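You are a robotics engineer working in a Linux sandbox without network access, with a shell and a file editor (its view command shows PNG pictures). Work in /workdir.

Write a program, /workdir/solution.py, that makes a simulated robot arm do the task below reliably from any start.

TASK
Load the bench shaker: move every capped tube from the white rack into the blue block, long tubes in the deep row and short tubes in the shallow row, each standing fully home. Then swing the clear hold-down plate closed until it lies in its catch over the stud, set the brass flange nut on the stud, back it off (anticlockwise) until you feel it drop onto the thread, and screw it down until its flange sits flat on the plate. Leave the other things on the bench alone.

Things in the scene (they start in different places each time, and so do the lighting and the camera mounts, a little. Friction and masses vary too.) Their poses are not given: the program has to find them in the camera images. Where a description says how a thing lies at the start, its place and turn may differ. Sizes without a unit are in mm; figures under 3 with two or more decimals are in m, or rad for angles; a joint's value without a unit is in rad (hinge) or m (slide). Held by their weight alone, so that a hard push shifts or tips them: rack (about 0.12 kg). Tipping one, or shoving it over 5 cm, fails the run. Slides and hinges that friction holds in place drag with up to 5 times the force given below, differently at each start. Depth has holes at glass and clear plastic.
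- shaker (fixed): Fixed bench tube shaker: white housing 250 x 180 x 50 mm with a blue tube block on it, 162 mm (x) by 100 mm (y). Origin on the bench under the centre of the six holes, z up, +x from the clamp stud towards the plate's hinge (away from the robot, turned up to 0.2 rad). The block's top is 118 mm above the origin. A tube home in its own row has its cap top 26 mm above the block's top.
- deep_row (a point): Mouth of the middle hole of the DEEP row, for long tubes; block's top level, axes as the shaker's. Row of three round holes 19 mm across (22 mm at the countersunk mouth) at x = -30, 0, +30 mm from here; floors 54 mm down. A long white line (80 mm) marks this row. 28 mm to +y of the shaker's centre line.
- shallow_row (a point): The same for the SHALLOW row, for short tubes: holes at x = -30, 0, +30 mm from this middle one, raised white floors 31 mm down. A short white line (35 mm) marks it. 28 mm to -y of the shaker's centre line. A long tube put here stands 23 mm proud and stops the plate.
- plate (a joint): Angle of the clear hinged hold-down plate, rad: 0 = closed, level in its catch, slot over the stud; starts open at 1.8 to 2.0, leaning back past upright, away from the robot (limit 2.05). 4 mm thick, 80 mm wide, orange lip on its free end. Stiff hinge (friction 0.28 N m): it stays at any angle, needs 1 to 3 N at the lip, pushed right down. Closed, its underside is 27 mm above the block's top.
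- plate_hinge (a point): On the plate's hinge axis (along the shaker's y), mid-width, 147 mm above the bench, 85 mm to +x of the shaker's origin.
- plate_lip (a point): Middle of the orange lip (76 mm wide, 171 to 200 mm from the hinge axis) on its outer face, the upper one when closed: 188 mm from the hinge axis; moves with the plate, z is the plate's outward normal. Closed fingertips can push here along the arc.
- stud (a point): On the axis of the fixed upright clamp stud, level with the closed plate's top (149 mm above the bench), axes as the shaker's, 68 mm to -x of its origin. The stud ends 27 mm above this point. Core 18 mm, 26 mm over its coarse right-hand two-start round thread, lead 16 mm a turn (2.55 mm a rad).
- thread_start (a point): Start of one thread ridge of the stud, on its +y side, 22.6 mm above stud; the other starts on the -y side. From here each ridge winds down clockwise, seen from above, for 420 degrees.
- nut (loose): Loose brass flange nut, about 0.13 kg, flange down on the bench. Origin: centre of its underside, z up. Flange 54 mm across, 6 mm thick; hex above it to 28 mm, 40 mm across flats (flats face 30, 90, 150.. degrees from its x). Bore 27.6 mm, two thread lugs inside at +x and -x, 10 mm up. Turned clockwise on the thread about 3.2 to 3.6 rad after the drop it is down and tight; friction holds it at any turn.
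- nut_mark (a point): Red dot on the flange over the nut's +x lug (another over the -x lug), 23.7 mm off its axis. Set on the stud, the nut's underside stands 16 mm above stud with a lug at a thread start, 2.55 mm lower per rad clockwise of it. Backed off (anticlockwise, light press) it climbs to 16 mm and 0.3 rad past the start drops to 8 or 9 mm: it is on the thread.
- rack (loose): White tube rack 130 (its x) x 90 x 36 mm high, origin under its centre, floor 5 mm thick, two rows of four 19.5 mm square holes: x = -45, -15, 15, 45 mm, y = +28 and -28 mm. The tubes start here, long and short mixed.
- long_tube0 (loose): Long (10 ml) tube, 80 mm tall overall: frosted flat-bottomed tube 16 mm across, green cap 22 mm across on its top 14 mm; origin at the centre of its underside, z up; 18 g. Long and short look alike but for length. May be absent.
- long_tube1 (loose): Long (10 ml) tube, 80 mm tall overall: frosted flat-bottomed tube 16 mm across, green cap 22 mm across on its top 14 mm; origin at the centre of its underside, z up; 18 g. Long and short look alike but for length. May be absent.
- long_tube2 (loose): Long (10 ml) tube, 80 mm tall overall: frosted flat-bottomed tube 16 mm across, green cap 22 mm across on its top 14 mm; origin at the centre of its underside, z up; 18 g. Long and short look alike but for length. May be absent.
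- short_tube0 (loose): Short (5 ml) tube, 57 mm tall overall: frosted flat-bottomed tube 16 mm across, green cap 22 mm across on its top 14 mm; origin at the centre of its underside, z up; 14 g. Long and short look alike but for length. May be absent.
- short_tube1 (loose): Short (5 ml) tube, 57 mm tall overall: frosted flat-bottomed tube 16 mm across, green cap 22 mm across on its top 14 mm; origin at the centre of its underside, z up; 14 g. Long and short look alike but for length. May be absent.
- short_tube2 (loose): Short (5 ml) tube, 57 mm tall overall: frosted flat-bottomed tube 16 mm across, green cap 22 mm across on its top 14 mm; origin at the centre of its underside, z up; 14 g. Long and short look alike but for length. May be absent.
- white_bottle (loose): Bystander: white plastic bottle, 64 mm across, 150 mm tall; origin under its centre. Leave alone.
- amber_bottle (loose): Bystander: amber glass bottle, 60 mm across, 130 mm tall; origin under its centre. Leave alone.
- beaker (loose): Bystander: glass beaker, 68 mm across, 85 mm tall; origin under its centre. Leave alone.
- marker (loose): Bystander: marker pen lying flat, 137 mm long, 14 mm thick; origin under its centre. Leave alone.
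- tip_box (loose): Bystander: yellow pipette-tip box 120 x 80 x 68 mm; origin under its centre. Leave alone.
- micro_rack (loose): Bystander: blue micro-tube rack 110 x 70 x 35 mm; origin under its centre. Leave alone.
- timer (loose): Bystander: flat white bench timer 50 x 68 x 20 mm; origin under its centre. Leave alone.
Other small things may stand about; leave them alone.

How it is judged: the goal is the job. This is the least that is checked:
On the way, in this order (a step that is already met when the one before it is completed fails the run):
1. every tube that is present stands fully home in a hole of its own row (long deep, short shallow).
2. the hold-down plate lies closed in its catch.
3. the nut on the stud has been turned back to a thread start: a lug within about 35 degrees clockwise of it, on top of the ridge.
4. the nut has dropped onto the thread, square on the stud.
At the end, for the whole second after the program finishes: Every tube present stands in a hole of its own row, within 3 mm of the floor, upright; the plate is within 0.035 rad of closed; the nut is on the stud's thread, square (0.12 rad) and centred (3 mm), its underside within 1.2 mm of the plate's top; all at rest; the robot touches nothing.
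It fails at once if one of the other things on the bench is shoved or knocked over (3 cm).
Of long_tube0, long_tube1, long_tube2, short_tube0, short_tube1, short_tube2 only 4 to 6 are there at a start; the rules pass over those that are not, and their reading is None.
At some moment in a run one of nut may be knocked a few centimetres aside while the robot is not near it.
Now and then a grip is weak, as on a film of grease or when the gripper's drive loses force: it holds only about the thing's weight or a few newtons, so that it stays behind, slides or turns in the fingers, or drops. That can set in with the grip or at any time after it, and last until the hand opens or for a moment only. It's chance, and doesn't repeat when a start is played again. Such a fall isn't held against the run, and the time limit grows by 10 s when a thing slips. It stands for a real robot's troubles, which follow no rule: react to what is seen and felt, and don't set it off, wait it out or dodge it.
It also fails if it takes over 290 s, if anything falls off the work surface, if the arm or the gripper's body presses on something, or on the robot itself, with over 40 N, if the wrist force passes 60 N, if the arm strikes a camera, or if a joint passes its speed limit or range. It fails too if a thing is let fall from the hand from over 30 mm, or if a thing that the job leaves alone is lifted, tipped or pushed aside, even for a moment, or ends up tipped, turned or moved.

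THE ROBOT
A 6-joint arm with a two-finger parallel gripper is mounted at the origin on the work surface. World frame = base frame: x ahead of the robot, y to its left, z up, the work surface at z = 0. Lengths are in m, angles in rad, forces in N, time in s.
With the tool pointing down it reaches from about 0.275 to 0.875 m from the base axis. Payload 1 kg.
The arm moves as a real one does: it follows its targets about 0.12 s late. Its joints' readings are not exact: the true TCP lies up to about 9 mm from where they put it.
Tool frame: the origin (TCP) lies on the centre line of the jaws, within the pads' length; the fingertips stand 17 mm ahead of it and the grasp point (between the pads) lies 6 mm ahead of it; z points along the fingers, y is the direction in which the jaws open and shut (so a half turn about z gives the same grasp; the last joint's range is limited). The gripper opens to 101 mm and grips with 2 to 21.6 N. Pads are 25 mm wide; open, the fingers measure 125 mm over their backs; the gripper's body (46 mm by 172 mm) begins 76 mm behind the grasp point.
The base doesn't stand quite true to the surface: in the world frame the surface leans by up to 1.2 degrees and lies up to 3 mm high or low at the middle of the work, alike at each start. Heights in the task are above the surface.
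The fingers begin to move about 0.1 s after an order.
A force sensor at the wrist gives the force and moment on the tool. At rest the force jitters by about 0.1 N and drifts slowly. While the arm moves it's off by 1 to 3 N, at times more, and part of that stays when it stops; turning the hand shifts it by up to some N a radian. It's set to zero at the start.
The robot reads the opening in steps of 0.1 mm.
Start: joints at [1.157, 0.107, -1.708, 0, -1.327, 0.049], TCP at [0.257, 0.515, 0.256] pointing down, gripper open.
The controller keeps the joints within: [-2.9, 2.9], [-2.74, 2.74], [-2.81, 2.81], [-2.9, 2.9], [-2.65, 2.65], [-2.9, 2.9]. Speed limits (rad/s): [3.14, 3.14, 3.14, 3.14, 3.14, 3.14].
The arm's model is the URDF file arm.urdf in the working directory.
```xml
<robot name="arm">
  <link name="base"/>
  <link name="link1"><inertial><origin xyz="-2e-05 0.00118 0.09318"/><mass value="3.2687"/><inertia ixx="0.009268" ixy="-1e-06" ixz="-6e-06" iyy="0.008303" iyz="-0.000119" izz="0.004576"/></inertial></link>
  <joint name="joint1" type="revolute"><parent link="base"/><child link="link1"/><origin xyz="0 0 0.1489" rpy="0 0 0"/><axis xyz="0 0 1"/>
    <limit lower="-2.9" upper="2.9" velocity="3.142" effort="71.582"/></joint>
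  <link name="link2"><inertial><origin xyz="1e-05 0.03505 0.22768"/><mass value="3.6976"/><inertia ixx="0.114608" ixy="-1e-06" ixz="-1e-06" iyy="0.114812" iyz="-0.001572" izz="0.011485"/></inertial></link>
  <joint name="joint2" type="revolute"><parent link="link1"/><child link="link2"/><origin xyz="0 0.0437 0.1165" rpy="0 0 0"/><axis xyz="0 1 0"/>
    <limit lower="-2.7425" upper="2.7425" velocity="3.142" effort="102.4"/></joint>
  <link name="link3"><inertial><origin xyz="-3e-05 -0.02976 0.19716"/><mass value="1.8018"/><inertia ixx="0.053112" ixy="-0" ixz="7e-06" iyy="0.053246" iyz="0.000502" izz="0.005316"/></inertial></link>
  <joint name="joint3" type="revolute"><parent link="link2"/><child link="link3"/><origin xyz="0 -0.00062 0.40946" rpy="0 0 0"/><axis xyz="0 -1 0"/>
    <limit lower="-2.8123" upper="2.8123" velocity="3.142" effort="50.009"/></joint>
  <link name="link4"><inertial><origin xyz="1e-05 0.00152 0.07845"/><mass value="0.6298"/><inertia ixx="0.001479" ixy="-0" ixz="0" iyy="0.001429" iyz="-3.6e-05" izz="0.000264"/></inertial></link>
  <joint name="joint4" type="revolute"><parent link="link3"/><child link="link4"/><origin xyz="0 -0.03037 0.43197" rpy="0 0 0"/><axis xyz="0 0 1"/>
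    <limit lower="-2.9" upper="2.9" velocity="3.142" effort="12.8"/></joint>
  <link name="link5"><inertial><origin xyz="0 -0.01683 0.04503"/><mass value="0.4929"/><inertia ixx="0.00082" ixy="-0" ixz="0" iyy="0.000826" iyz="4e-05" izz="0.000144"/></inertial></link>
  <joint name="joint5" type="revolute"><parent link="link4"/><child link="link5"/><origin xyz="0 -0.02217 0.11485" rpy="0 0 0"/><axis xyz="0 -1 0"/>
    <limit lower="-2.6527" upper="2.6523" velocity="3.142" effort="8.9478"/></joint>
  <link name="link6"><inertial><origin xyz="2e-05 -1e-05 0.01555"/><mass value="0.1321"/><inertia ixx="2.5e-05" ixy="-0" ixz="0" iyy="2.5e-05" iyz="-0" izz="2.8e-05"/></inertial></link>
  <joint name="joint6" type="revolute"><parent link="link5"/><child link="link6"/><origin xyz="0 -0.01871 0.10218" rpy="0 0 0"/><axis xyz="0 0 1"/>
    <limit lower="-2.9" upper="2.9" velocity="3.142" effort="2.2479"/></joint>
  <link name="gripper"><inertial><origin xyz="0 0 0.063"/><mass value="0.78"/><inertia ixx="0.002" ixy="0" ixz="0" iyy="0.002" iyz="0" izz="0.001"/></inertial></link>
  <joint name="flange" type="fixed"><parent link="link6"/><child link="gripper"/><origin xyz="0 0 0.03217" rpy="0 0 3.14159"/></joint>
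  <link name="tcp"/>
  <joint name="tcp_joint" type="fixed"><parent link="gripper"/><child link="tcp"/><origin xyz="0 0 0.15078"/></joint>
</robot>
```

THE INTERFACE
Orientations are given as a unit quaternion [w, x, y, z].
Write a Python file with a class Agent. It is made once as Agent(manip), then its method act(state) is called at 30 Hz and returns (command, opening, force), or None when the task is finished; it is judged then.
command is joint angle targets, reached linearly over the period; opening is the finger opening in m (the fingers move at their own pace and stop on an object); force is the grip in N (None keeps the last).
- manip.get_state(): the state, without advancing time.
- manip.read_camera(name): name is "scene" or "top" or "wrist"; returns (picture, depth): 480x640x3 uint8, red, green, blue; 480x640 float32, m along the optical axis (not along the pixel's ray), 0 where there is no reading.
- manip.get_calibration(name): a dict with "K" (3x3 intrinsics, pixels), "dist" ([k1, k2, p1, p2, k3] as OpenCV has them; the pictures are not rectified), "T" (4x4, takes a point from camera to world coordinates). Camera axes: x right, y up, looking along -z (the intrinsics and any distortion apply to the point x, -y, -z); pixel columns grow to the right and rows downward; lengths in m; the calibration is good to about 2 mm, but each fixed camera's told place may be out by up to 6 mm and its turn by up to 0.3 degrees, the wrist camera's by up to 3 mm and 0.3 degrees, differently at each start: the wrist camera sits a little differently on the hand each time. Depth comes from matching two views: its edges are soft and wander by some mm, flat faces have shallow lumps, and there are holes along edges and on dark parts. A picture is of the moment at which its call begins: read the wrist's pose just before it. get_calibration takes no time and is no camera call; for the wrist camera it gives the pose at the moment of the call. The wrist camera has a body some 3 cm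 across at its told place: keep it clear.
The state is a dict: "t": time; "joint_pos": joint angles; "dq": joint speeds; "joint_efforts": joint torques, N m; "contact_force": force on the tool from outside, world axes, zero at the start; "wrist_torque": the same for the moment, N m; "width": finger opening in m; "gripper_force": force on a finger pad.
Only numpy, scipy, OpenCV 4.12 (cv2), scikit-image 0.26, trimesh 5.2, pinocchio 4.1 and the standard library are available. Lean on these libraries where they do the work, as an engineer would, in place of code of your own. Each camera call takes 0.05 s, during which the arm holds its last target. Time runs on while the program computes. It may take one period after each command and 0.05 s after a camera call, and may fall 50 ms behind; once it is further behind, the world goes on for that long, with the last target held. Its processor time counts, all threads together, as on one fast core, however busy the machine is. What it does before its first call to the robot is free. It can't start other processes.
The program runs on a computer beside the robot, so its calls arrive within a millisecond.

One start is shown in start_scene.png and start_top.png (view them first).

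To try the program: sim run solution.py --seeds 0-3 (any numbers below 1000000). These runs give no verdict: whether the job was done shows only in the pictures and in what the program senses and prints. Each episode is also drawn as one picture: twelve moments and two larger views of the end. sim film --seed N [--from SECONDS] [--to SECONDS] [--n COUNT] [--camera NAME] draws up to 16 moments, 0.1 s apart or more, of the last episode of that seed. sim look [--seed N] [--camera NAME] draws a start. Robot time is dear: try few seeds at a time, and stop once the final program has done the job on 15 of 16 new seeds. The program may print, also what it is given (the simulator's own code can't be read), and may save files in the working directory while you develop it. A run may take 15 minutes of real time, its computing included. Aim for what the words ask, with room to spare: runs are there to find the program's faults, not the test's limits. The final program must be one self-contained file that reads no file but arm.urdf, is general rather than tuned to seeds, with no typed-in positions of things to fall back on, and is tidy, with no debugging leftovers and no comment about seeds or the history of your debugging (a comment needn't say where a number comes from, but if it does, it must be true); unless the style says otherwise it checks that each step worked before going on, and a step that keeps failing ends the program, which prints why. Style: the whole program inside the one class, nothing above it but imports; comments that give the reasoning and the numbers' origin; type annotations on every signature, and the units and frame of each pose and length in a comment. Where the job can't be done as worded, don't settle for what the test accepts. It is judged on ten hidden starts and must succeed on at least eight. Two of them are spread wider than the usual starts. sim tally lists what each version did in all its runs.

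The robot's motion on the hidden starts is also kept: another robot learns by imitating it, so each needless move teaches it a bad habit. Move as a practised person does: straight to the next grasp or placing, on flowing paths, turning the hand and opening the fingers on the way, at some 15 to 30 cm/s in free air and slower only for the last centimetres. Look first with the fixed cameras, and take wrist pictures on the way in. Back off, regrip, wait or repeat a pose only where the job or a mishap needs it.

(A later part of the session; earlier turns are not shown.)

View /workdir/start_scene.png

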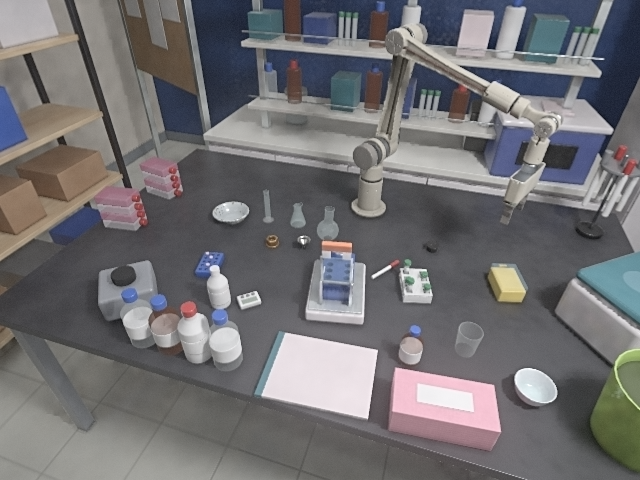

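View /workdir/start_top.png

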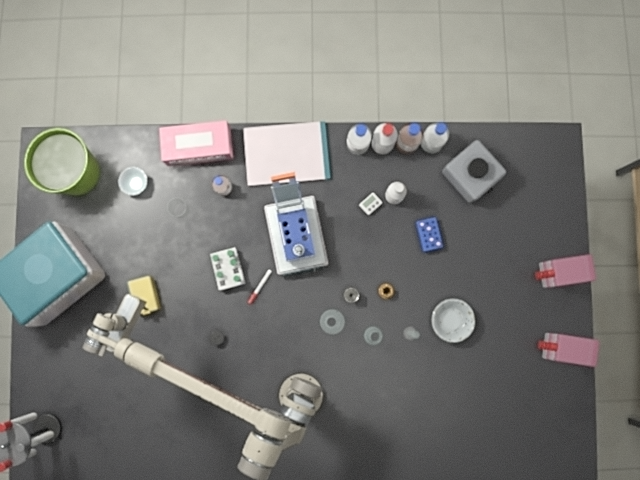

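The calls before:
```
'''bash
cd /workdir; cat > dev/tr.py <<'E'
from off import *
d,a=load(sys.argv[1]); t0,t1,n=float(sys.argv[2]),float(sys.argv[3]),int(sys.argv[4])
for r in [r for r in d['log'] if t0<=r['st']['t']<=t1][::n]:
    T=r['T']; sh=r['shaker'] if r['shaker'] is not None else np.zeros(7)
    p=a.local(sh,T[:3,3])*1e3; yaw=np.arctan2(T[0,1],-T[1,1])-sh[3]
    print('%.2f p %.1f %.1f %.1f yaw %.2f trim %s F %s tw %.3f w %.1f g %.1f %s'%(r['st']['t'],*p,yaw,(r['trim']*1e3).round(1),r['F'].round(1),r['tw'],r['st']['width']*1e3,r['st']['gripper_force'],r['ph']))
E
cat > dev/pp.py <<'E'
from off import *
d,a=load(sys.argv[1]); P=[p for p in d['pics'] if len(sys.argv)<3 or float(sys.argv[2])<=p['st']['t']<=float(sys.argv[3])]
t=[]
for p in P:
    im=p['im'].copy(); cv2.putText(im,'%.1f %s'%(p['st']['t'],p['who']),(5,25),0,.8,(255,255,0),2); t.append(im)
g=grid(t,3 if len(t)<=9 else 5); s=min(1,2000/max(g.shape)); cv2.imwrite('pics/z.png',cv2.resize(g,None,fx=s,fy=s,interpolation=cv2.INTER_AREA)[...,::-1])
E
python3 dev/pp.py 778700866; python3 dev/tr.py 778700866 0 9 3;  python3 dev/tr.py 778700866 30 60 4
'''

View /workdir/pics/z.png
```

```text
0.00 p 256.2 514.5 250.0 yaw 1.11 trim [0. 0. 0.] F [0. 0. 0.] tw 0.000 w 100.7 g 0.0 
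0.20 p -413.3 452.4 254.2 yaw 1.31 trim [0. 0. 0.] F [-0.1  0.7  0.3] tw 0.006 w 100.7 g 0.0 load_tubes:441/move:148
0.30 p -413.5 451.1 251.8 yaw 1.31 trim [0. 0. 0.] F [-0.4  0.  -0.6] tw 0.006 w 100.7 g 0.0 load_tubes:441/move:148
0.40 p -408.1 449.8 252.8 yaw 1.29 trim [0. 0. 0.] F [-1.5  1.1  0.4] tw 0.010 w 100.7 g 0.0 load_tubes:441/move:148
0.50 p -391.6 443.7 251.3 yaw 1.23 trim [0. 0. 0.] F [-0.6  0.7  0.5] tw 0.004 w 100.7 g 0.0 load_tubes:441/move:148
0.60 p -367.9 433.8 246.3 yaw 1.15 trim [0. 0. 0.] F [-0.2  0.6 -0.8] tw -0.006 w 100.7 g 0.0 load_tubes:441/move:148
0.70 p -342.4 423.5 241.3 yaw 1.06 trim [0. 0. 0.] F [0.1 0.2 0.2] tw -0.005 w 100.7 g 0.0 load_tubes:441/move:148
0.80 p -316.7 413.3 236.2 yaw 0.96 trim [0. 0. 0.] F [-0.2 -0.3  0.4] tw -0.007 w 100.7 g 0.0 load_tubes:441/move:148
0.90 p -291.1 403.0 231.0 yaw 0.87 trim [0. 0. 0.] F [ 0.7 -0.9 -0.5] tw -0.013 w 100.7 g 0.0 load_tubes:441/move:148
1.00 p -265.5 392.8 226.4 yaw 0.78 trim [0. 0. 0.] F [ 0.9 -0.9 -0.6] tw -0.017 w 100.7 g 0.0 load_tubes:441/move:148
1.10 p -239.9 382.7 221.4 yaw 0.69 trim [0. 0. 0.] F [ 1.5 -0.1  0.1] tw -0.028 w 100.7 g 0.0 load_tubes:441/move:148
1.20 p -214.4 372.5 215.9 yaw 0.60 trim [0. 0. 0.] F [ 2.4 -0.5 -0.3] tw -0.024 w 100.7 g 0.0 load_tubes:441/move:148
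1.30 p -189.4 361.5 209.6 yaw 0.50 trim [0. 0. 0.] F [ 1.1 -1.3 -0. ] tw -0.030 w 100.7 g 0.0 load_tubes:441/move:148
1.40 p -164.1 351.1 203.9 yaw 0.41 trim [0. 0. 0.] F [ 2.  -0.  -0.4] tw -0.030 w 100.7 g 0.0 load_tubes:442/settle:156
1.50 p -138.5 341.2 198.8 yaw 0.32 trim [0. 0. 0.] F [ 2.5 -1.3  0.2] tw -0.034 w 100.7 g 0.0 load_tubes:442/settle:156
1.65 p -107.5 327.6 191.3 yaw 0.21 trim [0. 0. 0.] F [ 4.  -2.3  0.6] tw -0.062 w 100.7 g 0.0 load_tubes:457/pick_tube:467/move:148
1.75 p -96.7 325.7 189.0 yaw 0.17 trim [0. 0. 0.] F [ 2.1 -1.   0.4] tw -0.041 w 95.8 g 0.0 load_tubes:457/pick_tube:467/move:148
1.85 p -89.8 325.1 182.7 yaw 0.16 trim [0. 0. 0.] F [ 3.  -3.6  0.8] tw -0.067 w 82.9 g 0.0 load_tubes:457/pick_tube:467/move:148
2.00 p -87.1 331.1 161.2 yaw 0.17 trim [0. 0. 0.] F [ 3.5 -2.4 -0. ] tw -0.045 w 61.6 g 0.0 load_tubes:457/pick_tube:470/move:148
2.10 p -82.0 340.3 147.9 yaw 0.18 trim [0. 0. 0.] F [ 2.4 -2.4  1.9] tw -0.043 w 47.4 g 0.0 load_tubes:457/pick_tube:470/move:148
2.20 p -82.7 341.4 125.7 yaw 0.19 trim [0. 0. 0.] F [ 1.4 -2.7 -0.3] tw -0.048 w 39.2 g 0.0 load_tubes:457/pick_tube:470/move:148
2.30 p -81.2 344.2 112.4 yaw 0.19 trim [0. 0. 0.] F [ 2.3 -1.6  0.1] tw -0.039 w 38.2 g 0.0 load_tubes:457/pick_tube:471/settle:156
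2.40 p -79.0 346.6 104.2 yaw 0.19 trim [0. 0. 0.] F [ 2.7 -1.9  0.5] tw -0.036 w 38.0 g 0.0 load_tubes:457/pick_tube:471/settle:156
2.50 p -80.5 345.5 93.2 yaw 0.19 trim [0. 0. 0.] F [ 2.3 -2.1  0.1] tw -0.054 w 38.0 g 0.0 load_tubes:457/pick_tube:471/settle:156
2.60 p -81.1 344.8 87.5 yaw 0.19 trim [0. 0. 0.] F [ 2.3 -2.5 -0.1] tw -0.045 w 38.0 g 0.0 load_tubes:457/pick_tube:472/clasp:193/wait:162
2.70 p -80.1 345.9 88.1 yaw 0.19 trim [0. 0. 0.] F [ 2.5 -1.9  0.3] tw -0.047 w 33.1 g 0.0 load_tubes:457/pick_tube:472/clasp:193/wait:162
2.80 p -80.1 345.8 88.0 yaw 0.19 trim [0. 0. 0.] F [ 2.4 -2.1  1.5] tw -0.042 w 21.3 g 15.1 load_tubes:457/pick_tube:475/move:148
2.90 p -80.1 345.9 88.1 yaw 0.19 trim [0. 0. 0.] F [ 2.5 -2.4  0.7] tw -0.043 w 21.2 g 15.0 load_tubes:457/pick_tube:475/move:148
3.00 p -80.1 345.9 88.1 yaw 0.19 trim [0. 0. 0.] F [ 2.5 -2.2  0.7] tw -0.043 w 21.2 g 15.0 load_tubes:457/pick_tube:476/move:148
3.10 p -81.6 344.0 89.0 yaw 0.19 trim [0. 0. 0.] F [ 2.8 -1.9 -0.3] tw -0.046 w 21.2 g 15.0 load_tubes:457/pick_tube:476/move:148
3.20 p -82.2 343.1 97.6 yaw 0.19 trim [0. 0. 0.] F [ 2.4 -2.5 -1.4] tw -0.039 w 21.2 g 15.0 load_tubes:457/pick_tube:476/move:148
3.30 p -81.4 343.6 117.1 yaw 0.19 trim [0. 0. 0.] F [ 2.6 -2.4 -0.5] tw -0.040 w 21.2 g 15.0 load_tubes:457/pick_tube:476/move:148
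3.40 p -80.4 344.0 143.2 yaw 0.19 trim [0. 0. 0.] F [ 2.2 -2.9  0.1] tw -0.035 w 21.2 g 15.0 load_tubes:458/place_tube:482/move:148
3.50 p -79.7 344.0 171.2 yaw 0.19 trim [0. 0. 0.] F [ 2.7 -1.9 -0.1] tw -0.042 w 21.2 g 15.0 load_tubes:458/place_tube:482/move:148
3.60 p -78.2 341.1 196.1 yaw 0.19 trim [0. 0. 0.] F [ 2.  -1.6  0.5] tw -0.022 w 21.2 g 15.0 load_tubes:458/place_tube:482/move:148
3.70 p -73.2 326.8 210.9 yaw 0.18 trim [0. 0. 0.] F [ 2.1 -1.3  1.2] tw -0.030 w 21.2 g 15.0 load_tubes:458/place_tube:482/move:148
3.80 p -66.2 301.8 215.8 yaw 0.16 trim [0. 0. 0.] F [ 2.8 -2.3  1. ] tw -0.042 w 21.2 g 15.0 load_tubes:458/place_tube:482/move:148
3.90 p -58.7 274.7 218.5 yaw 0.14 trim [0. 0. 0.] F [ 2.9 -2.4 -0.7] tw -0.050 w 21.2 g 15.0 load_tubes:458/place_tube:482/move:148
4.00 p -50.1 248.2 223.1 yaw 0.12 trim [0. 0. 0.] F [ 2.  -2.1 -0.1] tw -0.042 w 21.2 g 15.0 load_tubes:458/place_tube:482/move:148
4.10 p -42.0 221.6 227.3 yaw 0.10 trim [0. 0. 0.] F [ 2.7 -2.9  0.9] tw -0.045 w 21.2 g 15.0 load_tubes:458/place_tube:482/move:148
4.20 p -33.9 195.0 231.2 yaw 0.08 trim [0. 0. 0.] F [ 2.8 -3.5  0.6] tw -0.038 w 21.2 g 15.0 load_tubes:458/place_tube:482/move:148
4.30 p -25.7 168.6 235.4 yaw 0.06 trim [0. 0. 0.] F [ 2.8 -3.   0.7] tw -0.034 w 21.2 g 15.0 load_tubes:458/place_tube:483/move:148
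4.40 p -17.6 142.1 239.5 yaw 0.04 trim [0. 0. 0.] F [ 1.8 -2.2  0. ] tw -0.046 w 21.2 g 15.0 load_tubes:458/place_tube:483/move:148
4.50 p -9.7 116.0 243.4 yaw 0.02 trim [0. 0. 0.] F [ 2.7 -2.3 -0.4] tw -0.045 w 21.2 g 15.0 load_tubes:458/place_tube:483/move:148
4.60 p -3.3 96.6 245.0 yaw 0.01 trim [0. 0. 0.] F [ 3.4 -2.5  0.2] tw -0.056 w 21.2 g 15.0 load_tubes:458/place_tube:489/move:148
4.75 p -0.7 69.7 245.3 yaw -0.00 trim [0. 0. 0.] F [ 2.4 -3.5  0.8] tw -0.052 w 21.2 g 15.0 load_tubes:458/place_tube:489/move:148
4.85 p -1.1 44.7 243.5 yaw -0.00 trim [0. 0. 0.] F [ 1.8 -4.8  0. ] tw -0.075 w 21.2 g 15.0 load_tubes:458/place_tube:489/move:148
4.95 p -0.9 36.3 238.1 yaw -0.00 trim [0. 0. 0.] F [0.3 0.8 0.3] tw 0.006 w 21.2 g 15.0 load_tubes:458/place_tube:493/move:148
5.10 p -2.1 31.1 226.4 yaw -0.00 trim [0. 0. 0.] F [-0.8  0.2 -0.9] tw 0.008 w 21.2 g 15.0 load_tubes:458/place_tube:493/move:148
5.20 p -0.4 29.3 217.9 yaw -0.00 trim [0. 0. 0.] F [ 0.2 -0.5 -0.1] tw 0.008 w 21.2 g 15.0 load_tubes:458/place_tube:493/move:148
5.30 p -2.9 28.2 207.3 yaw -0.00 trim [0. 0. 0.] F [-0.1  0.2 -1. ] tw -0.004 w 21.2 g 15.0 load_tubes:458/place_tube:494/move:148
5.40 p -1.5 27.9 202.7 yaw -0.00 trim [0. 0. 0.] F [-0.3  0.6 -0.2] tw 0.002 w 21.2 g 15.0 load_tubes:458/place_tube:494/move:148
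5.50 p -0.7 28.0 197.1 yaw 0.00 trim [0. 0. 0.] F [-0.4  0.4  0.3] tw 0.009 w 21.2 g 15.0 load_tubes:458/place_tube:494/move:148
5.60 p -0.9 27.7 187.9 yaw 0.00 trim [0. 0. 0.] F [-0.4  0.3  0.5] tw 0.009 w 21.2 g 15.0 load_tubes:458/place_tube:494/move:148
5.70 p -1.1 27.5 176.5 yaw 0.00 trim [0. 0. 0.] F [0.2 0.5 0.5] tw 0.001 w 21.2 g 15.0 load_tubes:458/place_tube:495/settle:156
5.80 p -1.4 27.4 164.2 yaw 0.00 trim [0. 0. 0.] F [ 0.3  0.4 -0. ] tw 0.015 w 21.2 g 15.0 load_tubes:458/place_tube:495/settle:156
5.90 p -1.7 27.4 153.6 yaw 0.00 trim [0. 0. 0.] F [0.2 0.1 0. ] tw 0.017 w 21.2 g 15.0 load_tubes:458/place_tube:495/settle:156
6.00 p -1.8 27.3 147.6 yaw 0.00 trim [0. 0. 0.] F [0.6 1.  0.1] tw 0.025 w 21.2 g 15.0 load_tubes:458/place_tube:497/release:201/wait:162
6.10 p -1.4 27.3 146.6 yaw 0.00 trim [0. 0. 0.] F [ 0.1  1.1 -0.1] tw 0.006 w 21.2 g 15.0 load_tubes:458/place_tube:497/release:201/wait:162
6.20 p -1.0 27.1 146.9 yaw 0.00 trim [0. 0. 0.] F [-0.2  0.6  0.2] tw 0.007 w 30.1 g 0.0 load_tubes:458/place_tube:498/move:148
6.30 p -1.2 27.1 146.7 yaw 0.00 trim [0. 0. 0.] F [-0.3  0.5 -0. ] tw 0.002 w 37.0 g 0.0 load_tubes:458/place_tube:498/move:148
6.40 p -2.3 26.7 147.3 yaw -0.00 trim [0. 0. 0.] F [ 0.1  0.5 -0.5] tw 0.006 w 37.9 g 0.0 load_tubes:457/pick_tube:465/move:148
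6.50 p -4.4 26.2 154.3 yaw -0.00 trim [0. 0. 0.] F [-1.   0.3 -1.5] tw 0.005 w 38.0 g 0.0 load_tubes:457/pick_tube:465/move:148
6.60 p -1.7 27.4 173.0 yaw -0.00 trim [0. 0. 0.] F [-1.  -0.7 -0.5] tw -0.005 w 38.0 g 0.0 load_tubes:457/pick_tube:465/move:148
6.70 p 1.2 36.2 189.2 yaw -0.00 trim [0. 0. 0.] F [ 0.9 -0.7  1.5] tw -0.012 w 38.0 g 0.0 load_tubes:457/pick_tube:466/move:148
6.80 p 0.1 55.2 192.5 yaw -0.00 trim [0. 0. 0.] F [-0.4 -0.7  0.3] tw 0.001 w 38.0 g 0.0 load_tubes:457/pick_tube:466/move:148
6.90 p -1.6 80.5 191.0 yaw 0.00 trim [0. 0. 0.] F [-0.2  0.2  1.3] tw -0.001 w 38.0 g 0.0 load_tubes:457/pick_tube:466/move:148
7.00 p -4.5 107.1 188.9 yaw 0.02 trim [0. 0. 0.] F [0.1 0.4 0.5] tw 0.005 w 38.0 g 0.0 load_tubes:457/pick_tube:466/move:148
7.10 p -9.2 134.2 185.6 yaw 0.04 trim [0. 0. 0.] F [-0.1  0.6  0.7] tw 0.005 w 38.0 g 0.0 load_tubes:457/pick_tube:466/move:148
7.20 p -14.2 161.5 182.0 yaw 0.06 trim [0. 0. 0.] F [-0.3  1.2  0.9] tw 0.011 w 38.0 g 0.0 load_tubes:457/pick_tube:466/move:148
7.30 p -19.2 188.9 178.6 yaw 0.09 trim [0. 0. 0.] F [-0.5  1.  -0.2] tw -0.001 w 38.0 g 0.0 load_tubes:457/pick_tube:466/move:148
7.40 p -24.2 216.2 175.1 yaw 0.11 trim [0. 0. 0.] F [-0.1  1.1  0.7] tw 0.011 w 38.0 g 0.0 load_tubes:457/pick_tube:466/move:148
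7.50 p -29.2 243.6 171.6 yaw 0.14 trim [0. 0. 0.] F [-0.6  1.3  0.2] tw 0.005 w 38.0 g 0.0 load_tubes:457/pick_tube:467/move:148
7.60 p -34.1 270.3 168.0 yaw 0.16 trim [0. 0. 0.] F [-0.1  1.6 -0.5] tw 0.011 w 38.0 g 0.0 load_tubes:457/pick_tube:467/move:148
7.75 p -38.6 297.3 158.3 yaw 0.19 trim [0. 0. 0.] F [-0.6  2.5  0.1] tw 0.020 w 38.0 g 0.0 load_tubes:457/pick_tube:470/move:148
7.85 p -38.7 300.5 148.3 yaw 0.19 trim [0. 0. 0.] F [-1.   0.8  0.9] tw -0.004 w 38.0 g 0.0 load_tubes:457/pick_tube:470/move:148
7.95 p -38.6 302.0 129.9 yaw 0.19 trim [0. 0. 0.] F [0.2 2.7 1. ] tw 0.017 w 38.0 g 0.0 load_tubes:457/pick_tube:470/move:148
8.05 p -40.9 299.8 112.4 yaw 0.19 trim [0. 0. 0.] F [-0.7  0.8 -1.4] tw 0.001 w 38.0 g 0.0 load_tubes:457/pick_tube:470/move:148
8.15 p -39.1 301.8 103.6 yaw 0.19 trim [0. 0. 0.] F [-0.7  1.2  0.4] tw 0.011 w 38.0 g 0.0 load_tubes:457/pick_tube:470/move:148
8.25 p -38.8 302.1 92.4 yaw 0.19 trim [0. 0. 0.] F [-0.2  1.   0.6] tw -0.000 w 38.0 g 0.0 load_tubes:457/pick_tube:471/settle:156
8.35 p -39.9 301.5 79.1 yaw 0.19 trim [0. 0. 0.] F [-0.7  0.7  0.2] tw 0.015 w 38.0 g 0.0 load_tubes:457/pick_tube:471/settle:156
8.45 p -40.3 301.2 68.4 yaw 0.19 trim [0. 0. 0.] F [-0.6  1.   0. ] tw 0.012 w 38.0 g 0.0 load_tubes:457/pick_tube:471/settle:156
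8.55 p -40.6 301.0 62.2 yaw 0.19 trim [0. 0. 0.] F [-0.4  1.3 -0.6] tw 0.009 w 38.0 g 0.0 load_tubes:457/pick_tube:472/clasp:193/wait:162
8.65 p -40.0 301.6 61.4 yaw 0.19 trim [0. 0. 0.] F [-0.3  0.6 -0.3] tw 0.010 w 36.4 g 0.0 load_tubes:457/pick_tube:472/clasp:193/wait:162
8.75 p -39.5 302.0 62.0 yaw 0.19 trim [0. 0. 0.] F [-0.1  1.1  0.4] tw 0.014 w 24.7 g 0.0 load_tubes:457/pick_tube:472/clasp:193/wait:162
8.85 p -39.6 302.0 61.9 yaw 0.19 trim [0. 0. 0.] F [-0.2  1.3  0. ] tw 0.013 w 21.3 g 15.0 load_tubes:457/pick_tube:475/move:148
8.95 p -39.6 302.0 61.9 yaw 0.19 trim [0. 0. 0.] F [-0.3  1.1  0.3] tw 0.017 w 21.3 g 15.0 load_tubes:457/pick_tube:476/move:148
30.00 p -28.8 -27.7 195.7 yaw 0.00 trim [0. 0. 0.] F [ 1.7 -0.2  0.1] tw 0.004 w 21.2 g 15.0 load_tubes:458/place_tube:493/move:148
30.13 p -30.8 -28.2 182.8 yaw 0.00 trim [0. 0. 0.] F [-0.1 -0.5  0.1] tw 0.006 w 21.2 g 15.0 load_tubes:458/place_tube:494/move:148
30.27 p -29.0 -28.2 176.4 yaw 0.00 trim [0. 0. 0.] F [ 0.8 -0.2  0.4] tw 0.006 w 21.2 g 15.0 load_tubes:458/place_tube:495/settle:156
30.40 p -29.2 -28.6 165.0 yaw 0.00 trim [0. 0. 0.] F [ 0.8 -0.4  0.3] tw 0.008 w 21.2 g 15.0 load_tubes:458/place_tube:495/settle:156
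30.53 p -30.4 -29.0 151.6 yaw 0.00 trim [0. 0. 0.] F [ 0.5 -0.5  0.1] tw 0.006 w 21.2 g 15.0 load_tubes:458/place_tube:495/settle:156
30.67 p -30.3 -29.1 146.4 yaw 0.00 trim [0. 0. 0.] F [ 0.3 -0.5 -0. ] tw 0.006 w 21.2 g 15.0 load_tubes:458/place_tube:497/release:201/wait:162
30.80 p -29.4 -28.9 146.8 yaw 0.00 trim [0. 0. 0.] F [ 0.4 -0.3  0.5] tw 0.004 w 30.1 g 0.0 load_tubes:458/place_tube:498/move:148
30.93 p -29.8 -29.0 146.5 yaw 0.00 trim [0. 0. 0.] F [ 0.5 -0.5  0.4] tw -0.000 w 37.5 g 0.0 load_tubes:458/place_tube:498/move:148
31.07 p -32.4 -29.6 151.0 yaw -0.00 trim [0. 0. 0.] F [ 0.1 -0.5 -0.8] tw -0.001 w 38.0 g 0.0 close_plate:507/move:148
31.20 p -30.2 -29.1 173.7 yaw -0.00 trim [0. 0. 0.] F [ 0.2 -0.2 -0.1] tw 0.011 w 29.2 g 0.0 close_plate:507/move:148
31.33 p -24.2 -26.1 201.1 yaw -0.00 trim [0. 0. 0.] F [ 0.  -0.1  0.3] tw 0.006 w 10.8 g 0.0 close_plate:507/move:148
31.52 p -5.5 -15.2 242.2 yaw 0.00 trim [0. 0. 0.] F [ 0.9 -0.1  2.6] tw 0.015 w 0.5 g 0.0 close_plate:511/move:148
31.65 p 7.2 -6.2 270.4 yaw 0.00 trim [0. 0. 0.] F [ 0.6  0.6 -1.2] tw 0.019 w 0.5 g 0.0 close_plate:511/move:148
31.78 p 29.5 -0.9 310.1 yaw 0.00 trim [0. 0. 0.] F [1.2 0.6 1.8] tw 0.023 w 0.5 g 0.0 close_plate:511/move:148
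31.92 p 49.3 -0.2 336.5 yaw 0.00 trim [0. 0. 0.] F [-0.2 -0.1 -0.5] tw -0.001 w 0.5 g 0.0 close_plate:512/move:148
32.05 p 72.0 0.0 366.0 yaw 0.00 trim [0. 0. 0.] F [0.3 0.2 1.4] tw 0.010 w 0.5 g 0.0 close_plate:512/move:148
32.23 p 99.0 -0.5 383.0 yaw -0.00 trim [0. 0. 0.] F [-0.2 -0.8 -0.2] tw 0.004 w 0.5 g 0.0 close_plate:515/move:148
32.37 p 139.3 -0.7 384.1 yaw -0.00 trim [0. 0. 0.] F [ 2.5 -1.3  1.4] tw 0.015 w 0.5 g 0.0 close_plate:516/move:148
32.50 p 167.7 0.3 374.8 yaw -0.00 trim [0. 0. 0.] F [1.2 0.6 1.1] tw 0.021 w 0.5 g 0.0 close_plate:516/move:148
32.63 p 186.0 -0.8 363.9 yaw -0.00 trim [0. 0. 0.] F [ 1.5 -1.3  1.4] tw 0.007 w 0.5 g 0.0 close_plate:518/move:148
32.77 p 189.8 0.1 345.6 yaw 0.00 trim [0. 0. 0.] F [ 1.3 -0.2  0.6] tw 0.015 w 0.5 g 0.0 close_plate:518/move:148
32.90 p 187.5 -0.4 328.8 yaw -0.00 trim [0. 0. 0.] F [ 1.5 -0.8 -0.2] tw 0.007 w 0.5 g 0.0 close_plate:520/move:148
33.03 p 177.5 -0.7 324.8 yaw -0.00 trim [0. 0. 0.] F [ 0.7 -0.6 -0.7] tw 0.006 w 0.5 g 0.0 close_plate:520/move:148
33.17 p 163.9 -0.5 335.7 yaw -0.00 trim [0. 0. 0.] F [ 3.7 -0.6 -1.1] tw 0.002 w 0.5 g 0.9 close_plate:520/move:148
33.30 p 143.8 -0.2 344.2 yaw -0.00 trim [0. 0. 0.] F [ 3.7 -0.4 -0.7] tw 0.001 w 0.5 g 0.9 close_plate:520/move:148
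33.43 p 121.8 -0.1 351.3 yaw -0.00 trim [0. 0. 0.] F [ 2.6 -0.8 -0.4] tw -0.007 w 0.5 g 0.9 close_plate:520/move:148
33.57 p 98.7 -0.1 355.1 yaw -0.00 trim [0. 0. 0.] F [ 2.8 -1.3 -0.5] tw 0.007 w 0.5 g 0.9 close_plate:520/move:148
33.70 p 75.3 -0.1 355.9 yaw -0.00 trim [0. 0. 0.] F [ 3.2 -0.8 -0.3] tw -0.005 w 0.5 g 1.0 close_plate:520/move:148
33.83 p 52.0 -0.1 353.9 yaw -0.00 trim [0. 0. 0.] F [ 4.  -1.3 -0.6] tw -0.003 w 0.5 g 1.0 close_plate:520/move:148
33.97 p 29.1 -0.0 349.3 yaw 0.00 trim [0. 0. 0.] F [ 3.1 -1.2 -0. ] tw -0.011 w 0.5 g 1.0 close_plate:520/move:148
34.10 p 6.9 -0.0 341.6 yaw 0.00 trim [0. 0. 0.] F [ 3.  -1.1  0.1] tw 0.005 w 0.5 g 0.9 close_plate:520/move:148
34.23 p -14.0 -0.0 330.9 yaw 0.00 trim [0. 0. 0.] F [ 2.8 -1.3 -0.2] tw -0.002 w 0.5 g 0.8 close_plate:520/move:148
34.37 p -33.1 -0.0 317.2 yaw 0.00 trim [0. 0. 0.] F [ 2.6 -1.   0.5] tw 0.007 w 0.5 g 0.8 close_plate:520/move:148
< truncated lines 121-150 >
...fit_nut:537/move:148
38.65 p 43.1 -242.0 207.4 yaw 0.01 trim [0. 0. 0.] F [-0.3  2.8  0.1] tw 0.026 w 64.0 g 0.0 fit_nut:537/move:148
38.78 p 53.2 -267.1 193.2 yaw 0.08 trim [0. 0. 0.] F [ 0.4 -1.   0.5] tw 0.011 w 64.0 g 0.0 fit_nut:537/move:148
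38.92 p 56.0 -272.0 167.5 yaw 0.22 trim [0. 0. 0.] F [-0.3 -0.6  0.6] tw 0.030 w 64.0 g 0.0 fit_nut:537/move:148
39.05 p 56.4 -273.1 137.5 yaw 0.38 trim [0. 0. 0.] F [ 0.6  1.2 -0.3] tw 0.032 w 64.0 g 0.0 fit_nut:537/move:148
39.23 p 54.1 -274.9 101.0 yaw 0.56 trim [0. 0. 0.] F [-1.9  2.5 -1.4] tw 0.032 w 64.0 g 0.0 fit_nut:541/move:148
39.37 p 57.4 -277.8 74.5 yaw 0.70 trim [0. 0. 0.] F [0.1 1.4 0.2] tw 0.052 w 64.0 g 0.0 fit_nut:541/move:148
39.50 p 54.8 -277.7 56.0 yaw 0.75 trim [0. 0. 0.] F [-1.4  2.2 -1.1] tw 0.050 w 64.0 g 0.0 fit_nut:541/move:148
39.63 p 58.7 -278.9 49.8 yaw 0.76 trim [0. 0. 0.] F [0.1 1.8 0.6] tw 0.043 w 64.0 g 0.0 fit_nut:542/settle:156
39.77 p 57.1 -278.7 38.1 yaw 0.76 trim [0. 0. 0.] F [-0.7  1.4 -0.1] tw 0.032 w 64.0 g 0.0 fit_nut:542/settle:156
39.90 p 56.6 -278.8 29.3 yaw 0.76 trim [0. 0. 0.] F [-0.3  1.7 -0.3] tw 0.038 w 64.0 g 0.0 fit_nut:543/clasp:193/wait:162
40.03 p 56.8 -278.9 26.7 yaw 0.76 trim [0. 0. 0.] F [-0.6  2.  -0.5] tw 0.034 w 62.4 g 0.0 fit_nut:543/clasp:193/wait:162
40.17 p 57.4 -279.1 27.1 yaw 0.76 trim [0. 0. 0.] F [-0.4  1.8 -0.1] tw 0.046 w 46.2 g 0.0 fit_nut:543/clasp:193/wait:162
40.30 p 57.3 -279.1 26.9 yaw 0.76 trim [0. 0. 0.] F [-0.6  1.7 -0.4] tw 0.046 w 39.9 g 21.6 fit_nut:545/move:148
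40.43 p 56.9 -278.9 26.9 yaw 0.76 trim [0. 0. 0.] F [ 0.   1.4 -1.4] tw 0.038 w 39.9 g 21.6 fit_nut:545/move:148
40.57 p 52.0 -277.6 35.7 yaw 0.76 trim [0. 0. 0.] F [-0.5  1.8 -3.5] tw 0.052 w 39.9 g 21.6 fit_nut:545/move:148
40.70 p 54.8 -278.1 69.7 yaw 0.76 trim [0. 0. 0.] F [-0.2  0.5 -2.2] tw 0.038 w 39.9 g 21.6 fit_nut:545/move:148
40.83 p 56.2 -278.3 108.5 yaw 0.76 trim [0. 0. 0.] F [-0.9  1.5 -1.3] tw 0.038 w 39.9 g 21.6 fit_nut:545/move:148
40.97 p 55.7 -277.9 145.3 yaw 0.76 trim [0. 0. 0.] F [-0.4  1.6 -2.2] tw 0.033 w 39.9 g 21.6 fit_nut:551/move:148
41.10 p 55.8 -277.1 180.0 yaw 0.75 trim [0. 0. 0.] F [-0.6  0.7 -0.5] tw 0.041 w 39.9 g 21.6 fit_nut:551/move:148
41.23 p 49.8 -261.6 198.8 yaw 0.74 trim [0. 0. 0.] F [-0.4  0.1 -0.3] tw 0.035 w 39.9 g 21.6 fit_nut:551/move:148
41.37 p 34.6 -229.5 202.9 yaw 0.73 trim [0. 0. 0.] F [-0.4  1.8 -2. ] tw 0.038 w 39.9 g 21.6 fit_nut:551/move:148
41.50 p 19.1 -195.4 206.6 yaw 0.71 trim [0. 0. 0.] F [-0.2  1.5 -2.7] tw 0.041 w 39.9 g 21.6 fit_nut:551/move:148
41.63 p 4.2 -161.4 210.6 yaw 0.70 trim [0. 0. 0.] F [-0.3  1.3 -1.9] tw 0.049 w 39.9 g 21.6 fit_nut:551/move:148
41.77 p -11.1 -127.4 214.3 yaw 0.68 trim [0. 0. 0.] F [-0.5  1.7 -1.6] tw 0.041 w 39.9 g 21.6 fit_nut:551/move:148
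41.90 p -26.3 -93.6 218.1 yaw 0.67 trim [0. 0. 0.] F [-0.6  1.  -0.9] tw 0.045 w 39.9 g 21.6 fit_nut:551/move:148
42.08 p -46.1 -49.6 223.1 yaw 0.65 trim [0. 0. 0.] F [-0.3  4.1 -1.6] tw 0.050 w 39.9 g 21.6 fit_nut:557/move:148
42.22 p -61.3 -16.9 225.1 yaw 0.63 trim [0. 0. 0.] F [ 0.2  3.9 -1. ] tw 0.046 w 39.9 g 21.6 fit_nut:557/move:148
42.35 p -66.5 -3.1 222.9 yaw 0.62 trim [0. 0. 0.] F [-0.4 -1.5  0.1] tw -0.010 w 39.9 g 21.6 fit_nut:560/move:148
42.48 p -68.1 -0.9 212.4 yaw 0.62 trim [-0.  0.  0.] F [-1.  -1.1 -0.7] tw 0.000 w 39.9 g 21.6 fit_nut:560/move:148
42.62 p -68.6 -0.7 204.0 yaw 0.62 trim [-0.  0.  0.] F [-0.9 -0.2 -0.7] tw 0.000 w 39.9 g 21.6 fit_nut:560/move:148
42.75 p -68.0 -0.3 200.5 yaw 0.62 trim [-0.  0.  0.] F [-0.9  0.1 -0.6] tw -0.004 w 39.9 g 21.6 fit_nut:560/move:148
42.88 p -67.8 -0.1 197.8 yaw 0.62 trim [-0.  0.  0.] F [-0.7  0.1 -0.5] tw -0.005 w 39.9 g 21.6 fit_nut:560/move:148
43.02 p -67.9 -0.2 195.0 yaw 0.62 trim [-0.   0.  -0.1] F [-0.8 -0.2 -0.4] tw -0.000 w 39.9 g 21.6 fit_nut:561/wait:162
43.15 p -67.9 -0.1 192.3 yaw 0.62 trim [-0.   0.  -0.5] F [-0.8 -0.3 -0.4] tw -0.003 w 39.9 g 21.6 fit_nut:561/wait:162
43.28 p -68.1 -0.0 189.5 yaw 0.62 trim [-0.   0.  -0.8] F [-0.9 -0.4 -0.3] tw -0.005 w 39.9 g 21.6 fit_nut:561/wait:162
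43.42 p -67.4 0.0 189.2 yaw 0.62 trim [-0.   0.  -1.1] F [-0.9 -0.2  0.5] tw -0.003 w 39.9 g 21.6 fit_nut:561/wait:162
43.55 p -67.3 0.1 189.2 yaw 0.62 trim [-0.   0.  -1.3] F [-1.2 -0.2  1.4] tw -0.005 w 39.9 g 21.6 fit_nut:561/wait:162
43.68 p -67.3 0.1 189.1 yaw 0.62 trim [-0.1  0.  -1.4] F [-1.5 -0.2  2.3] tw -0.010 w 39.9 g 21.6 fit_nut:561/wait:162
43.82 p -67.3 0.1 189.0 yaw 0.62 trim [-0.1  0.  -1.4] F [-1.5 -0.1  3.3] tw -0.009 w 39.9 g 21.6 fit_nut:561/wait:162
43.95 p -67.3 0.1 189.0 yaw 0.62 trim [-0.2  0.  -1.3] F [-1.5 -0.2  3.9] tw 0.002 w 39.9 g 21.6 fit_nut:561/wait:162
44.08 p -67.3 0.1 189.0 yaw 0.62 trim [-0.2  0.  -1.2] F [-1.4 -0.4  4.6] tw -0.016 w 39.9 g 21.6 fit_nut:561/wait:162
44.22 p -67.3 0.1 188.9 yaw 0.62 trim [-0.3  0.  -1. ] F [-1.3 -0.4  4.9] tw -0.008 w 39.9 g 21.6 fit_nut:561/wait:162
44.35 p -67.3 0.1 188.9 yaw 0.62 trim [-0.3  0.  -0.8] F [-1.2 -0.5  5.2] tw -0.012 w 39.9 g 21.6 fit_nut:561/wait:162
44.48 p -67.3 0.1 188.9 yaw 0.62 trim [-0.3  0.  -0.5] F [-0.9 -0.4  5.2] tw -0.009 w 39.9 g 21.6 fit_nut:561/wait:162
44.62 p -67.3 0.1 188.9 yaw 0.62 trim [-0.3  0.  -0.2] F [-0.4 -0.6  5.2] tw -0.009 w 39.9 g 21.6 fit_nut:562/move:148
44.75 p -67.4 0.1 189.0 yaw 0.63 trim [-0.3  0.   0. ] F [ 0.1 -0.6  4.6] tw -0.032 w 39.9 g 21.6 fit_nut:562/move:148
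44.88 p -67.6 -0.1 189.1 yaw 0.68 trim [-0.3  0.   0.2] F [ 0.5 -0.6  5. ] tw -0.034 w 39.9 g 21.6 fit_nut:562/move:148
45.02 p -67.7 -0.4 189.3 yaw 0.76 trim [-0.3  0.   0.5] F [ 0.6 -1.3  5.7] tw -0.041 w 39.9 g 21.6 fit_nut:562/move:148
45.15 p -68.0 -0.3 189.5 yaw 0.85 trim [-0.3 -0.   0.8] F [-0.1 -1.4  5.8] tw -0.028 w 39.9 g 21.6 fit_nut:562/move:148
45.28 p -68.1 -0.3 189.7 yaw 0.94 trim [-0.3 -0.1  1. ] F [ 0.3 -0.7  5.4] tw -0.023 w 39.9 g 21.6 fit_nut:562/move:148
45.42 p -67.9 -0.5 190.0 yaw 1.04 trim [-0.3 -0.1  1.3] F [ 1.1 -1.5  4.7] tw -0.031 w 39.9 g 21.6 fit_nut:562/move:148
45.55 p -68.1 -0.4 190.3 yaw 1.13 trim [-0.3 -0.2  1.4] F [ 0.7 -1.7  4.8] tw -0.024 w 39.9 g 21.6 fit_nut:562/move:148
45.68 p -68.3 -0.0 190.6 yaw 1.22 trim [-0.3 -0.2  1.6] F [ 0.7 -0.4  4.5] tw -0.013 w 39.9 g 21.6 fit_nut:562/move:148
45.82 p -68.3 -0.1 190.8 yaw 1.32 trim [-0.3 -0.2  1.8] F [ 1.  -0.7  4.5] tw -0.012 w 39.9 g 21.6 fit_nut:562/move:148
45.95 p -68.4 -0.1 191.0 yaw 1.41 trim [-0.3 -0.2  1.9] F [ 1.2 -0.6  3.9] tw -0.007 w 39.9 g 21.6 fit_nut:562/move:148
46.08 p -68.6 -0.1 191.0 yaw 1.50 trim [-0.2 -0.2  2. ] F [ 1.3 -1.   3.7] tw -0.000 w 39.9 g 21.6 fit_nut:562/move:148
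46.22 p -68.6 -0.6 191.0 yaw 1.60 trim [-0.2 -0.2  2. ] F [ 1.7 -1.4  3.5] tw -0.002 w 39.9 g 21.6 fit_nut:562/move:148
46.35 p -68.5 -0.6 191.0 yaw 1.69 trim [-0.1 -0.3  2. ] F [ 1.7 -1.6  2.2] tw 0.003 w 39.9 g 21.6 fit_nut:562/move:148
46.48 p -68.5 -0.4 190.8 yaw 1.78 trim [ 0.1 -0.3  1.9] F [ 2.5 -0.3  1.5] tw 0.017 w 39.9 g 21.6 fit_nut:563/wait:162
46.62 p -68.8 0.0 190.2 yaw 1.88 trim [ 0.2 -0.3  1.7] F [ 2.8 -0.8  0.9] tw 0.028 w 39.9 g 21.6 fit_nut:563/wait:162
46.75 p -68.8 -0.1 189.9 yaw 1.94 trim [ 0.4 -0.3  1.3] F [ 2.4 -0.2 -0.1] tw 0.015 w 39.9 g 21.6 fit_nut:563/wait:162
46.88 p -68.8 -0.1 189.8 yaw 1.97 trim [ 0.6 -0.3  1. ] F [ 3.2 -0.2 -0.9] tw -0.004 w 39.9 g 21.6 fit_nut:563/wait:162
47.02 p -68.8 -0.0 190.8 yaw 1.97 trim [ 0.8 -0.3  0.5] F [ 2.7 -0.3 -1.1] tw 0.009 w 39.9 g 21.6 fit_nut:563/wait:162
47.15 p -68.8 -0.0 191.3 yaw 1.97 trim [ 0.9 -0.3  0.1] F [ 1.9 -0.4 -1. ] tw 0.012 w 39.9 g 21.6 fit_nut:563/wait:162
47.28 p -68.7 -0.0 191.6 yaw 1.97 trim [ 1.  -0.3 -0.3] F [ 1.2 -0.  -0.7] tw 0.011 w 39.9 g 21.6 fit_nut:563/wait:162
47.42 p -68.7 -0.0 191.6 yaw 1.97 trim [ 1.  -0.3 -0.7] F [ 0.3  0.2 -0.3] tw 0.011 w 39.9 g 21.6 fit_nut:563/wait:162
47.55 p -68.6 -0.1 191.1 yaw 1.97 trim [ 1.  -0.3 -1. ] F [-0.2  0.1 -0.6] tw 0.009 w 39.9 g 21.6 fit_nut:563/wait:162
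47.68 p -67.9 -0.2 191.0 yaw 1.97 trim [ 1.  -0.3 -1.4] F [-0.4  0.1 -0.4] tw 0.026 w 39.9 g 21.6 fit_nut:563/wait:162
47.82 p -67.5 -0.1 190.8 yaw 1.97 trim [ 1.  -0.3 -1.8] F [-0.2  0.  -0.5] tw 0.014 w 39.9 g 21.6 fit_nut:563/wait:162
47.95 p -67.2 -0.1 190.6 yaw 1.97 trim [ 1.  -0.3 -2.2] F [-0.1  0.1 -0.5] tw 0.020 w 39.9 g 21.6 fit_nut:563/wait:162
48.08 p -67.0 -0.0 190.4 yaw 1.97 trim [ 1.  -0.3 -2.5] F [-0.2  0.  -0.5] tw 0.018 w 39.9 g 21.6 fit_nut:563/wait:162
48.22 p -66.8 -0.0 190.2 yaw 1.97 trim [ 1.  -0.3 -2.9] F [-0.2 -0.  -0.5] tw 0.018 w 39.9 g 21.6 fit_nut:563/wait:162
48.35 p -66.7 -0.0 190.0 yaw 1.97 trim [ 1.  -0.3 -3.3] F [-0.6 -0.1 -0.5] tw 0.020 w 39.9 g 21.6 fit_nut:563/wait:162
48.48 p -66.7 -0.0 189.7 yaw 1.97 trim [ 1.  -0.3 -3.6] F [-0.4  0.  -0.4] tw 0.014 w 39.9 g 21.6 fit_nut:563/wait:162
48.62 p -66.7 -0.0 189.1 yaw 1.97 trim [ 1.  -0.3 -4. ] F [-0.3 -0.1 -0.3] tw 0.018 w 39.9 g 21.6 fit_nut:563/wait:162
48.75 p -66.8 -0.0 188.6 yaw 1.97 trim [ 1.  -0.3 -4.4] F [-0.2 -0.1 -0.4] tw 0.011 w 39.9 g 21.6 fit_nut:563/wait:162
48.88 p -67.0 -0.1 188.2 yaw 1.97 trim [ 1.  -0.3 -4.7] F [-0.2  0.  -0.5] tw 0.017 w 39.9 g 21.6 fit_nut:563/wait:162
49.02 p -67.1 -0.1 187.7 yaw 1.97 trim [ 1.  -0.3 -5.1] F [-0.1  0.  -0.4] tw 0.017 w 39.9 g 21.6 fit_nut:563/wait:162
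49.15 p -67.1 -0.1 187.4 yaw 1.97 trim [ 1.  -0.3 -5.5] F [-0.2  0.  -0.2] tw 0.011 w 39.9 g 21.6 fit_nut:563/wait:162
49.28 p -67.1 -0.1 187.0 yaw 1.97 trim [ 1.  -0.3 -5.8] F [-0.4  0.1 -0.3] tw 0.014 w 39.9 g 21.6 fit_nut:563/wait:162
49.42 p -67.1 -0.1 186.7 yaw 1.97 trim [ 1.  -0.3 -6.2] F [-0.2  0.1 -0.2] tw 0.024 w 39.9 g 21.6 fit_nut:563/wait:162
49.55 p -67.1 -0.1 186.3 yaw 1.97 trim [ 1.  -0.3 -6.5] F [-0.3  0.  -0.4] tw 0.025 w 39.9 g 21.6 fit_nut:564/move:148
49.68 p -67.2 -0.1 185.9 yaw 1.96 trim [ 1.  -0.3 -6.6] F [-0.4  0.2 -0.3] tw 0.019 w 39.9 g 21.6 fit_nut:564/move:148
49.82 p -67.1 -0.1 185.7 yaw 1.91 trim [ 1.  -0.3 -6.7] F [-0.2 -0.1 -0.3] tw 0.026 w 39.9 g 21.6 fit_nut:564/move:148
49.95 p -67.1 -0.1 185.3 yaw 1.81 trim [ 1.  -0.3 -6.9] F [-0.5  0.5 -0.7] tw 0.010 w 39.9 g 21.6 fit_nut:564/move:148
50.08 p -67.1 -0.1 184.9 yaw 1.71 trim [ 1.  -0.3 -7. ] F [ 0.3  0.2 -0.5] tw 0.019 w 39.9 g 21.6 fit_nut:564/move:148
50.22 p -67.2 -0.1 184.5 yaw 1.60 trim [ 1.  -0.3 -7.2] F [-0.4  0.2 -0.5] tw 0.017 w 39.9 g 21.6 fit_nut:564/move:148
50.35 p -67.2 -0.1 184.1 yaw 1.50 trim [ 1.  -0.3 -7.3] F [-0.3 -0.1 -0.3] tw 0.011 w 39.9 g 21.6 fit_nut:564/move:148
50.48 p -67.2 -0.1 183.6 yaw 1.39 trim [ 1.  -0.3 -7.5] F [-0.6 -0.  -0.8] tw 0.015 w 39.9 g 21.6 fit_nut:564/move:148
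50.62 p -67.1 -0.1 183.2 yaw 1.28 trim [ 1.  -0.3 -7.7] F [-0.7  0.  -0.4] tw 0.009 w 39.9 g 21.6 fit_nut:564/move:148
50.75 p -67.1 -0.1 182.8 yaw 1.18 trim [ 1.  -0.3 -7.8] F [-0.5  0.1 -0.2] tw 0.016 w 39.9 g 21.6 fit_nut:564/move:148
50.88 p -67.1 -0.1 182.5 yaw 1.07 trim [ 1.  -0.3 -8. ] F [-1.3  0.3 -0.2] tw 0.012 w 39.9 g 21.6 fit_nut:564/move:148
51.02 p -67.0 -0.1 182.2 yaw 0.96 trim [ 1.  -0.3 -8.1] F [-0.7 -0.1 -0.3] tw 0.010 w 39.9 g 21.6 fit_nut:564/move:148
51.15 p -66.9 -0.1 181.9 yaw 0.86 trim [ 1.  -0.3 -8.2] F [-1.1 -0.4  0. ] tw -0.005 w 39.9 g 21.6 fit_nut:564/move:148
51.28 p -66.9 -0.1 181.6 yaw 0.75 trim [ 1.  -0.3 -8.3] F [-0.6 -0.2  0.4] tw 0.004 w 39.9 g 21.6 fit_nut:564/move:148
51.42 p -66.8 -0.1 181.3 yaw 0.64 trim [ 1.  -0.3 -8.4] F [-0.8 -0.4  0.2] tw 0.002 w 39.9 g 21.6 fit_nut:564/move:148
51.55 p -66.8 -0.1 181.0 yaw 0.54 trim [ 1.  -0.3 -8.5] F [-0.7 -0.1 -0. ] tw -0.010 w 39.9 g 21.6 fit_nut:564/move:148
51.68 p -66.7 -0.0 180.8 yaw 0.43 trim [ 1.  -0.3 -8.6] F [-1.2 -0.1  0.3] tw -0.010 w 39.9 g 21.6 fit_nut:564/move:148
51.82 p -66.6 -0.1 180.4 yaw 0.32 trim [ 0.9 -0.3 -8.6] F [-1.  -0.4  0.3] tw -0.016 w 39.9 g 21.6 fit_nut:564/move:148
51.95 p -66.6 -0.0 180.1 yaw 0.21 trim [ 0.9 -0.3 -8.7] F [-1.4 -0.2 -0. ] tw -0.017 w 39.9 g 21.6 fit_nut:564/move:148
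52.08 p -66.5 0.0 179.9 yaw 0.11 trim [ 0.9 -0.3 -8.8] F [-1.3  0.   0.2] tw -0.016 w 39.9 g 21.6 fit_nut:564/move:148
52.22 p -66.4 -0.1 179.6 yaw 0.00 trim [ 0.9 -0.3 -8.9] F [-0.9  0.2  0.3] tw -0.021 w 39.9 g 21.6 fit_nut:564/move:148
52.35 p -66.4 -0.1 179.3 yaw -0.11 trim [ 0.8 -0.3 -8.9] F [-1.4 -0.3  0.4] tw -0.031 w 39.9 g 21.6 fit_nut:564/move:148
52.48 p -66.3 -0.1 179.0 yaw -0.21 trim [ 0.8 -0.3 -8.9] F [-1.  -0.5  1.2] tw -0.025 w 39.9 g 21.6 fit_nut:564/move:148
52.62 p -66.4 -0.2 178.8 yaw -0.32 trim [ 0.8 -0.3 -9. ] F [-1.1 -0.2  0.8] tw -0.029 w 39.9 g 21.6 fit_nut:564/move:148
52.75 p -66.4 -0.1 178.5 yaw -0.43 trim [ 0.8 -0.3 -9. ] F [-1.1  0.4  0.4] tw -0.027 w 39.9 g 21.6 fit_nut:564/move:148
52.88 p -66.2 -0.2 178.3 yaw -0.53 trim [ 0.8 -0.3 -9.1] F [-0.6 -0.   1. ] tw -0.039 w 39.9 g 21.6 fit_nut:564/move:148
53.02 p -66.3 -0.3 178.1 yaw -0.64 trim [ 0.8 -0.3 -9. ] F [-1.4 -0.4  1.1] tw -0.042 w 39.9 g 21.6 fit_nut:564/move:148
53.15 p -66.4 -0.4 177.8 yaw -0.75 trim [ 0.7 -0.3 -9. ] F [-1.5 -0.1  1.2] tw -0.042 w 39.9 g 21.6 fit_nut:564/move:148
53.28 p -66.4 -0.3 177.5 yaw -0.85 trim [ 0.7 -0.3 -9. ] F [-1.3 -0.8  1. ] tw -0.035 w 39.9 g 21.6 fit_nut:564/move:148
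53.42 p -66.5 -0.4 177.3 yaw -0.96 trim [ 0.7 -0.3 -9. ] F [-1.7  0.3  1.2] tw -0.042 w 39.9 g 21.6 fit_nut:564/move:148
53.55 p -66.6 -0.4 177.0 yaw -1.07 trim [ 0.6 -0.3 -9. ] F [-1.3 -0.4  0.8] tw -0.044 w 39.9 g 21.6 fit_nut:564/move:148
53.68 p -66.6 -0.3 176.8 yaw -1.17 trim [ 0.6 -0.3 -9. ] F [-0.9  0.7  1.1] tw -0.048 w 39.9 g 21.6 fit_nut:564/move:148
53.82 p -66.6 -0.3 176.5 yaw -1.28 trim [ 0.5 -0.3 -9. ] F [-1.4  0.3  1. ] tw -0.054 w 39.9 g 21.6 fit_nut:564/move:148
53.95 p -66.7 -0.3 176.3 yaw -1.39 trim [ 0.5 -0.3 -9. ] F [-1.2  0.5  0.8] tw -0.044 w 39.9 g 21.6 fit_nut:564/move:148
54.08 p -66.7 -0.3 175.9 yaw -1.49 trim [ 0.5 -0.3 -9. ] F [-1.   0.5  1.3] tw -0.052 w 39.9 g 21.6 fit_nut:564/move:148
54.22 p -66.6 -0.3 175.9 yaw -1.60 trim [ 0.5 -0.3 -9. ] F [-1.3  0.4  1.2] tw -0.041 w 39.9 g 21.6 fit_nut:564/move:148
54.35 p -66.6 -0.4 175.9 yaw -1.71 trim [ 0.4 -0.3 -8.9] F [-1.2  0.5  1.6] tw -0.035 w 39.9 g 21.6 fit_nut:564/move:148
54.48 p -66.6 -0.5 175.8 yaw -1.81 trim [0. 0. 0.] F [-1.4  0.5  1.6] tw -0.027 w 39.9 g 21.6 fit_nut:567/release:201/wait:162
54.62 p -66.5 -0.5 175.8 yaw -1.80 trim [0. 0. 0.] F [-0.8  0.7  1.1] tw -0.036 w 44.7 g 0.0 fit_nut:568/move:148
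54.75 p -66.8 -0.5 176.0 yaw -1.80 trim [0. 0. 0.] F [-1.1  0.9  1.1] tw -0.041 w 60.9 g 0.0 fit_nut:568/move:148
54.88 p -67.4 -0.6 177.1 yaw -1.79 trim [0. 0. 0.] F [-1.   0.4  0.6] tw -0.046 w 63.8 g 0.0 fit_nut:568/move:148
55.02 p -67.5 -0.7 186.8 yaw -1.79 trim [0. 0. 0.] F [-1.4  0.5  0.2] tw -0.042 w 64.0 g 0.0 fit_nut:568/move:148
55.15 p -66.2 -0.4 203.8 yaw -1.79 trim [0. 0. 0.] F [-0.9 -0.   0.8] tw -0.034 w 64.0 g 0.0 fit_nut:569/settle:156
55.28 p -66.3 -0.4 219.7 yaw -1.79 trim [0. 0. 0.] F [-1.2  0.6  1.3] tw -0.046 w 64.0 g 0.0 fit_nut:569/settle:156
55.42 p -65.8 -0.3 232.4 yaw -1.79 trim [0. 0. 0.] F [-0.9  0.6  1.8] tw -0.040 w 64.0 g 0.0 fit_nut:569/settle:156
```

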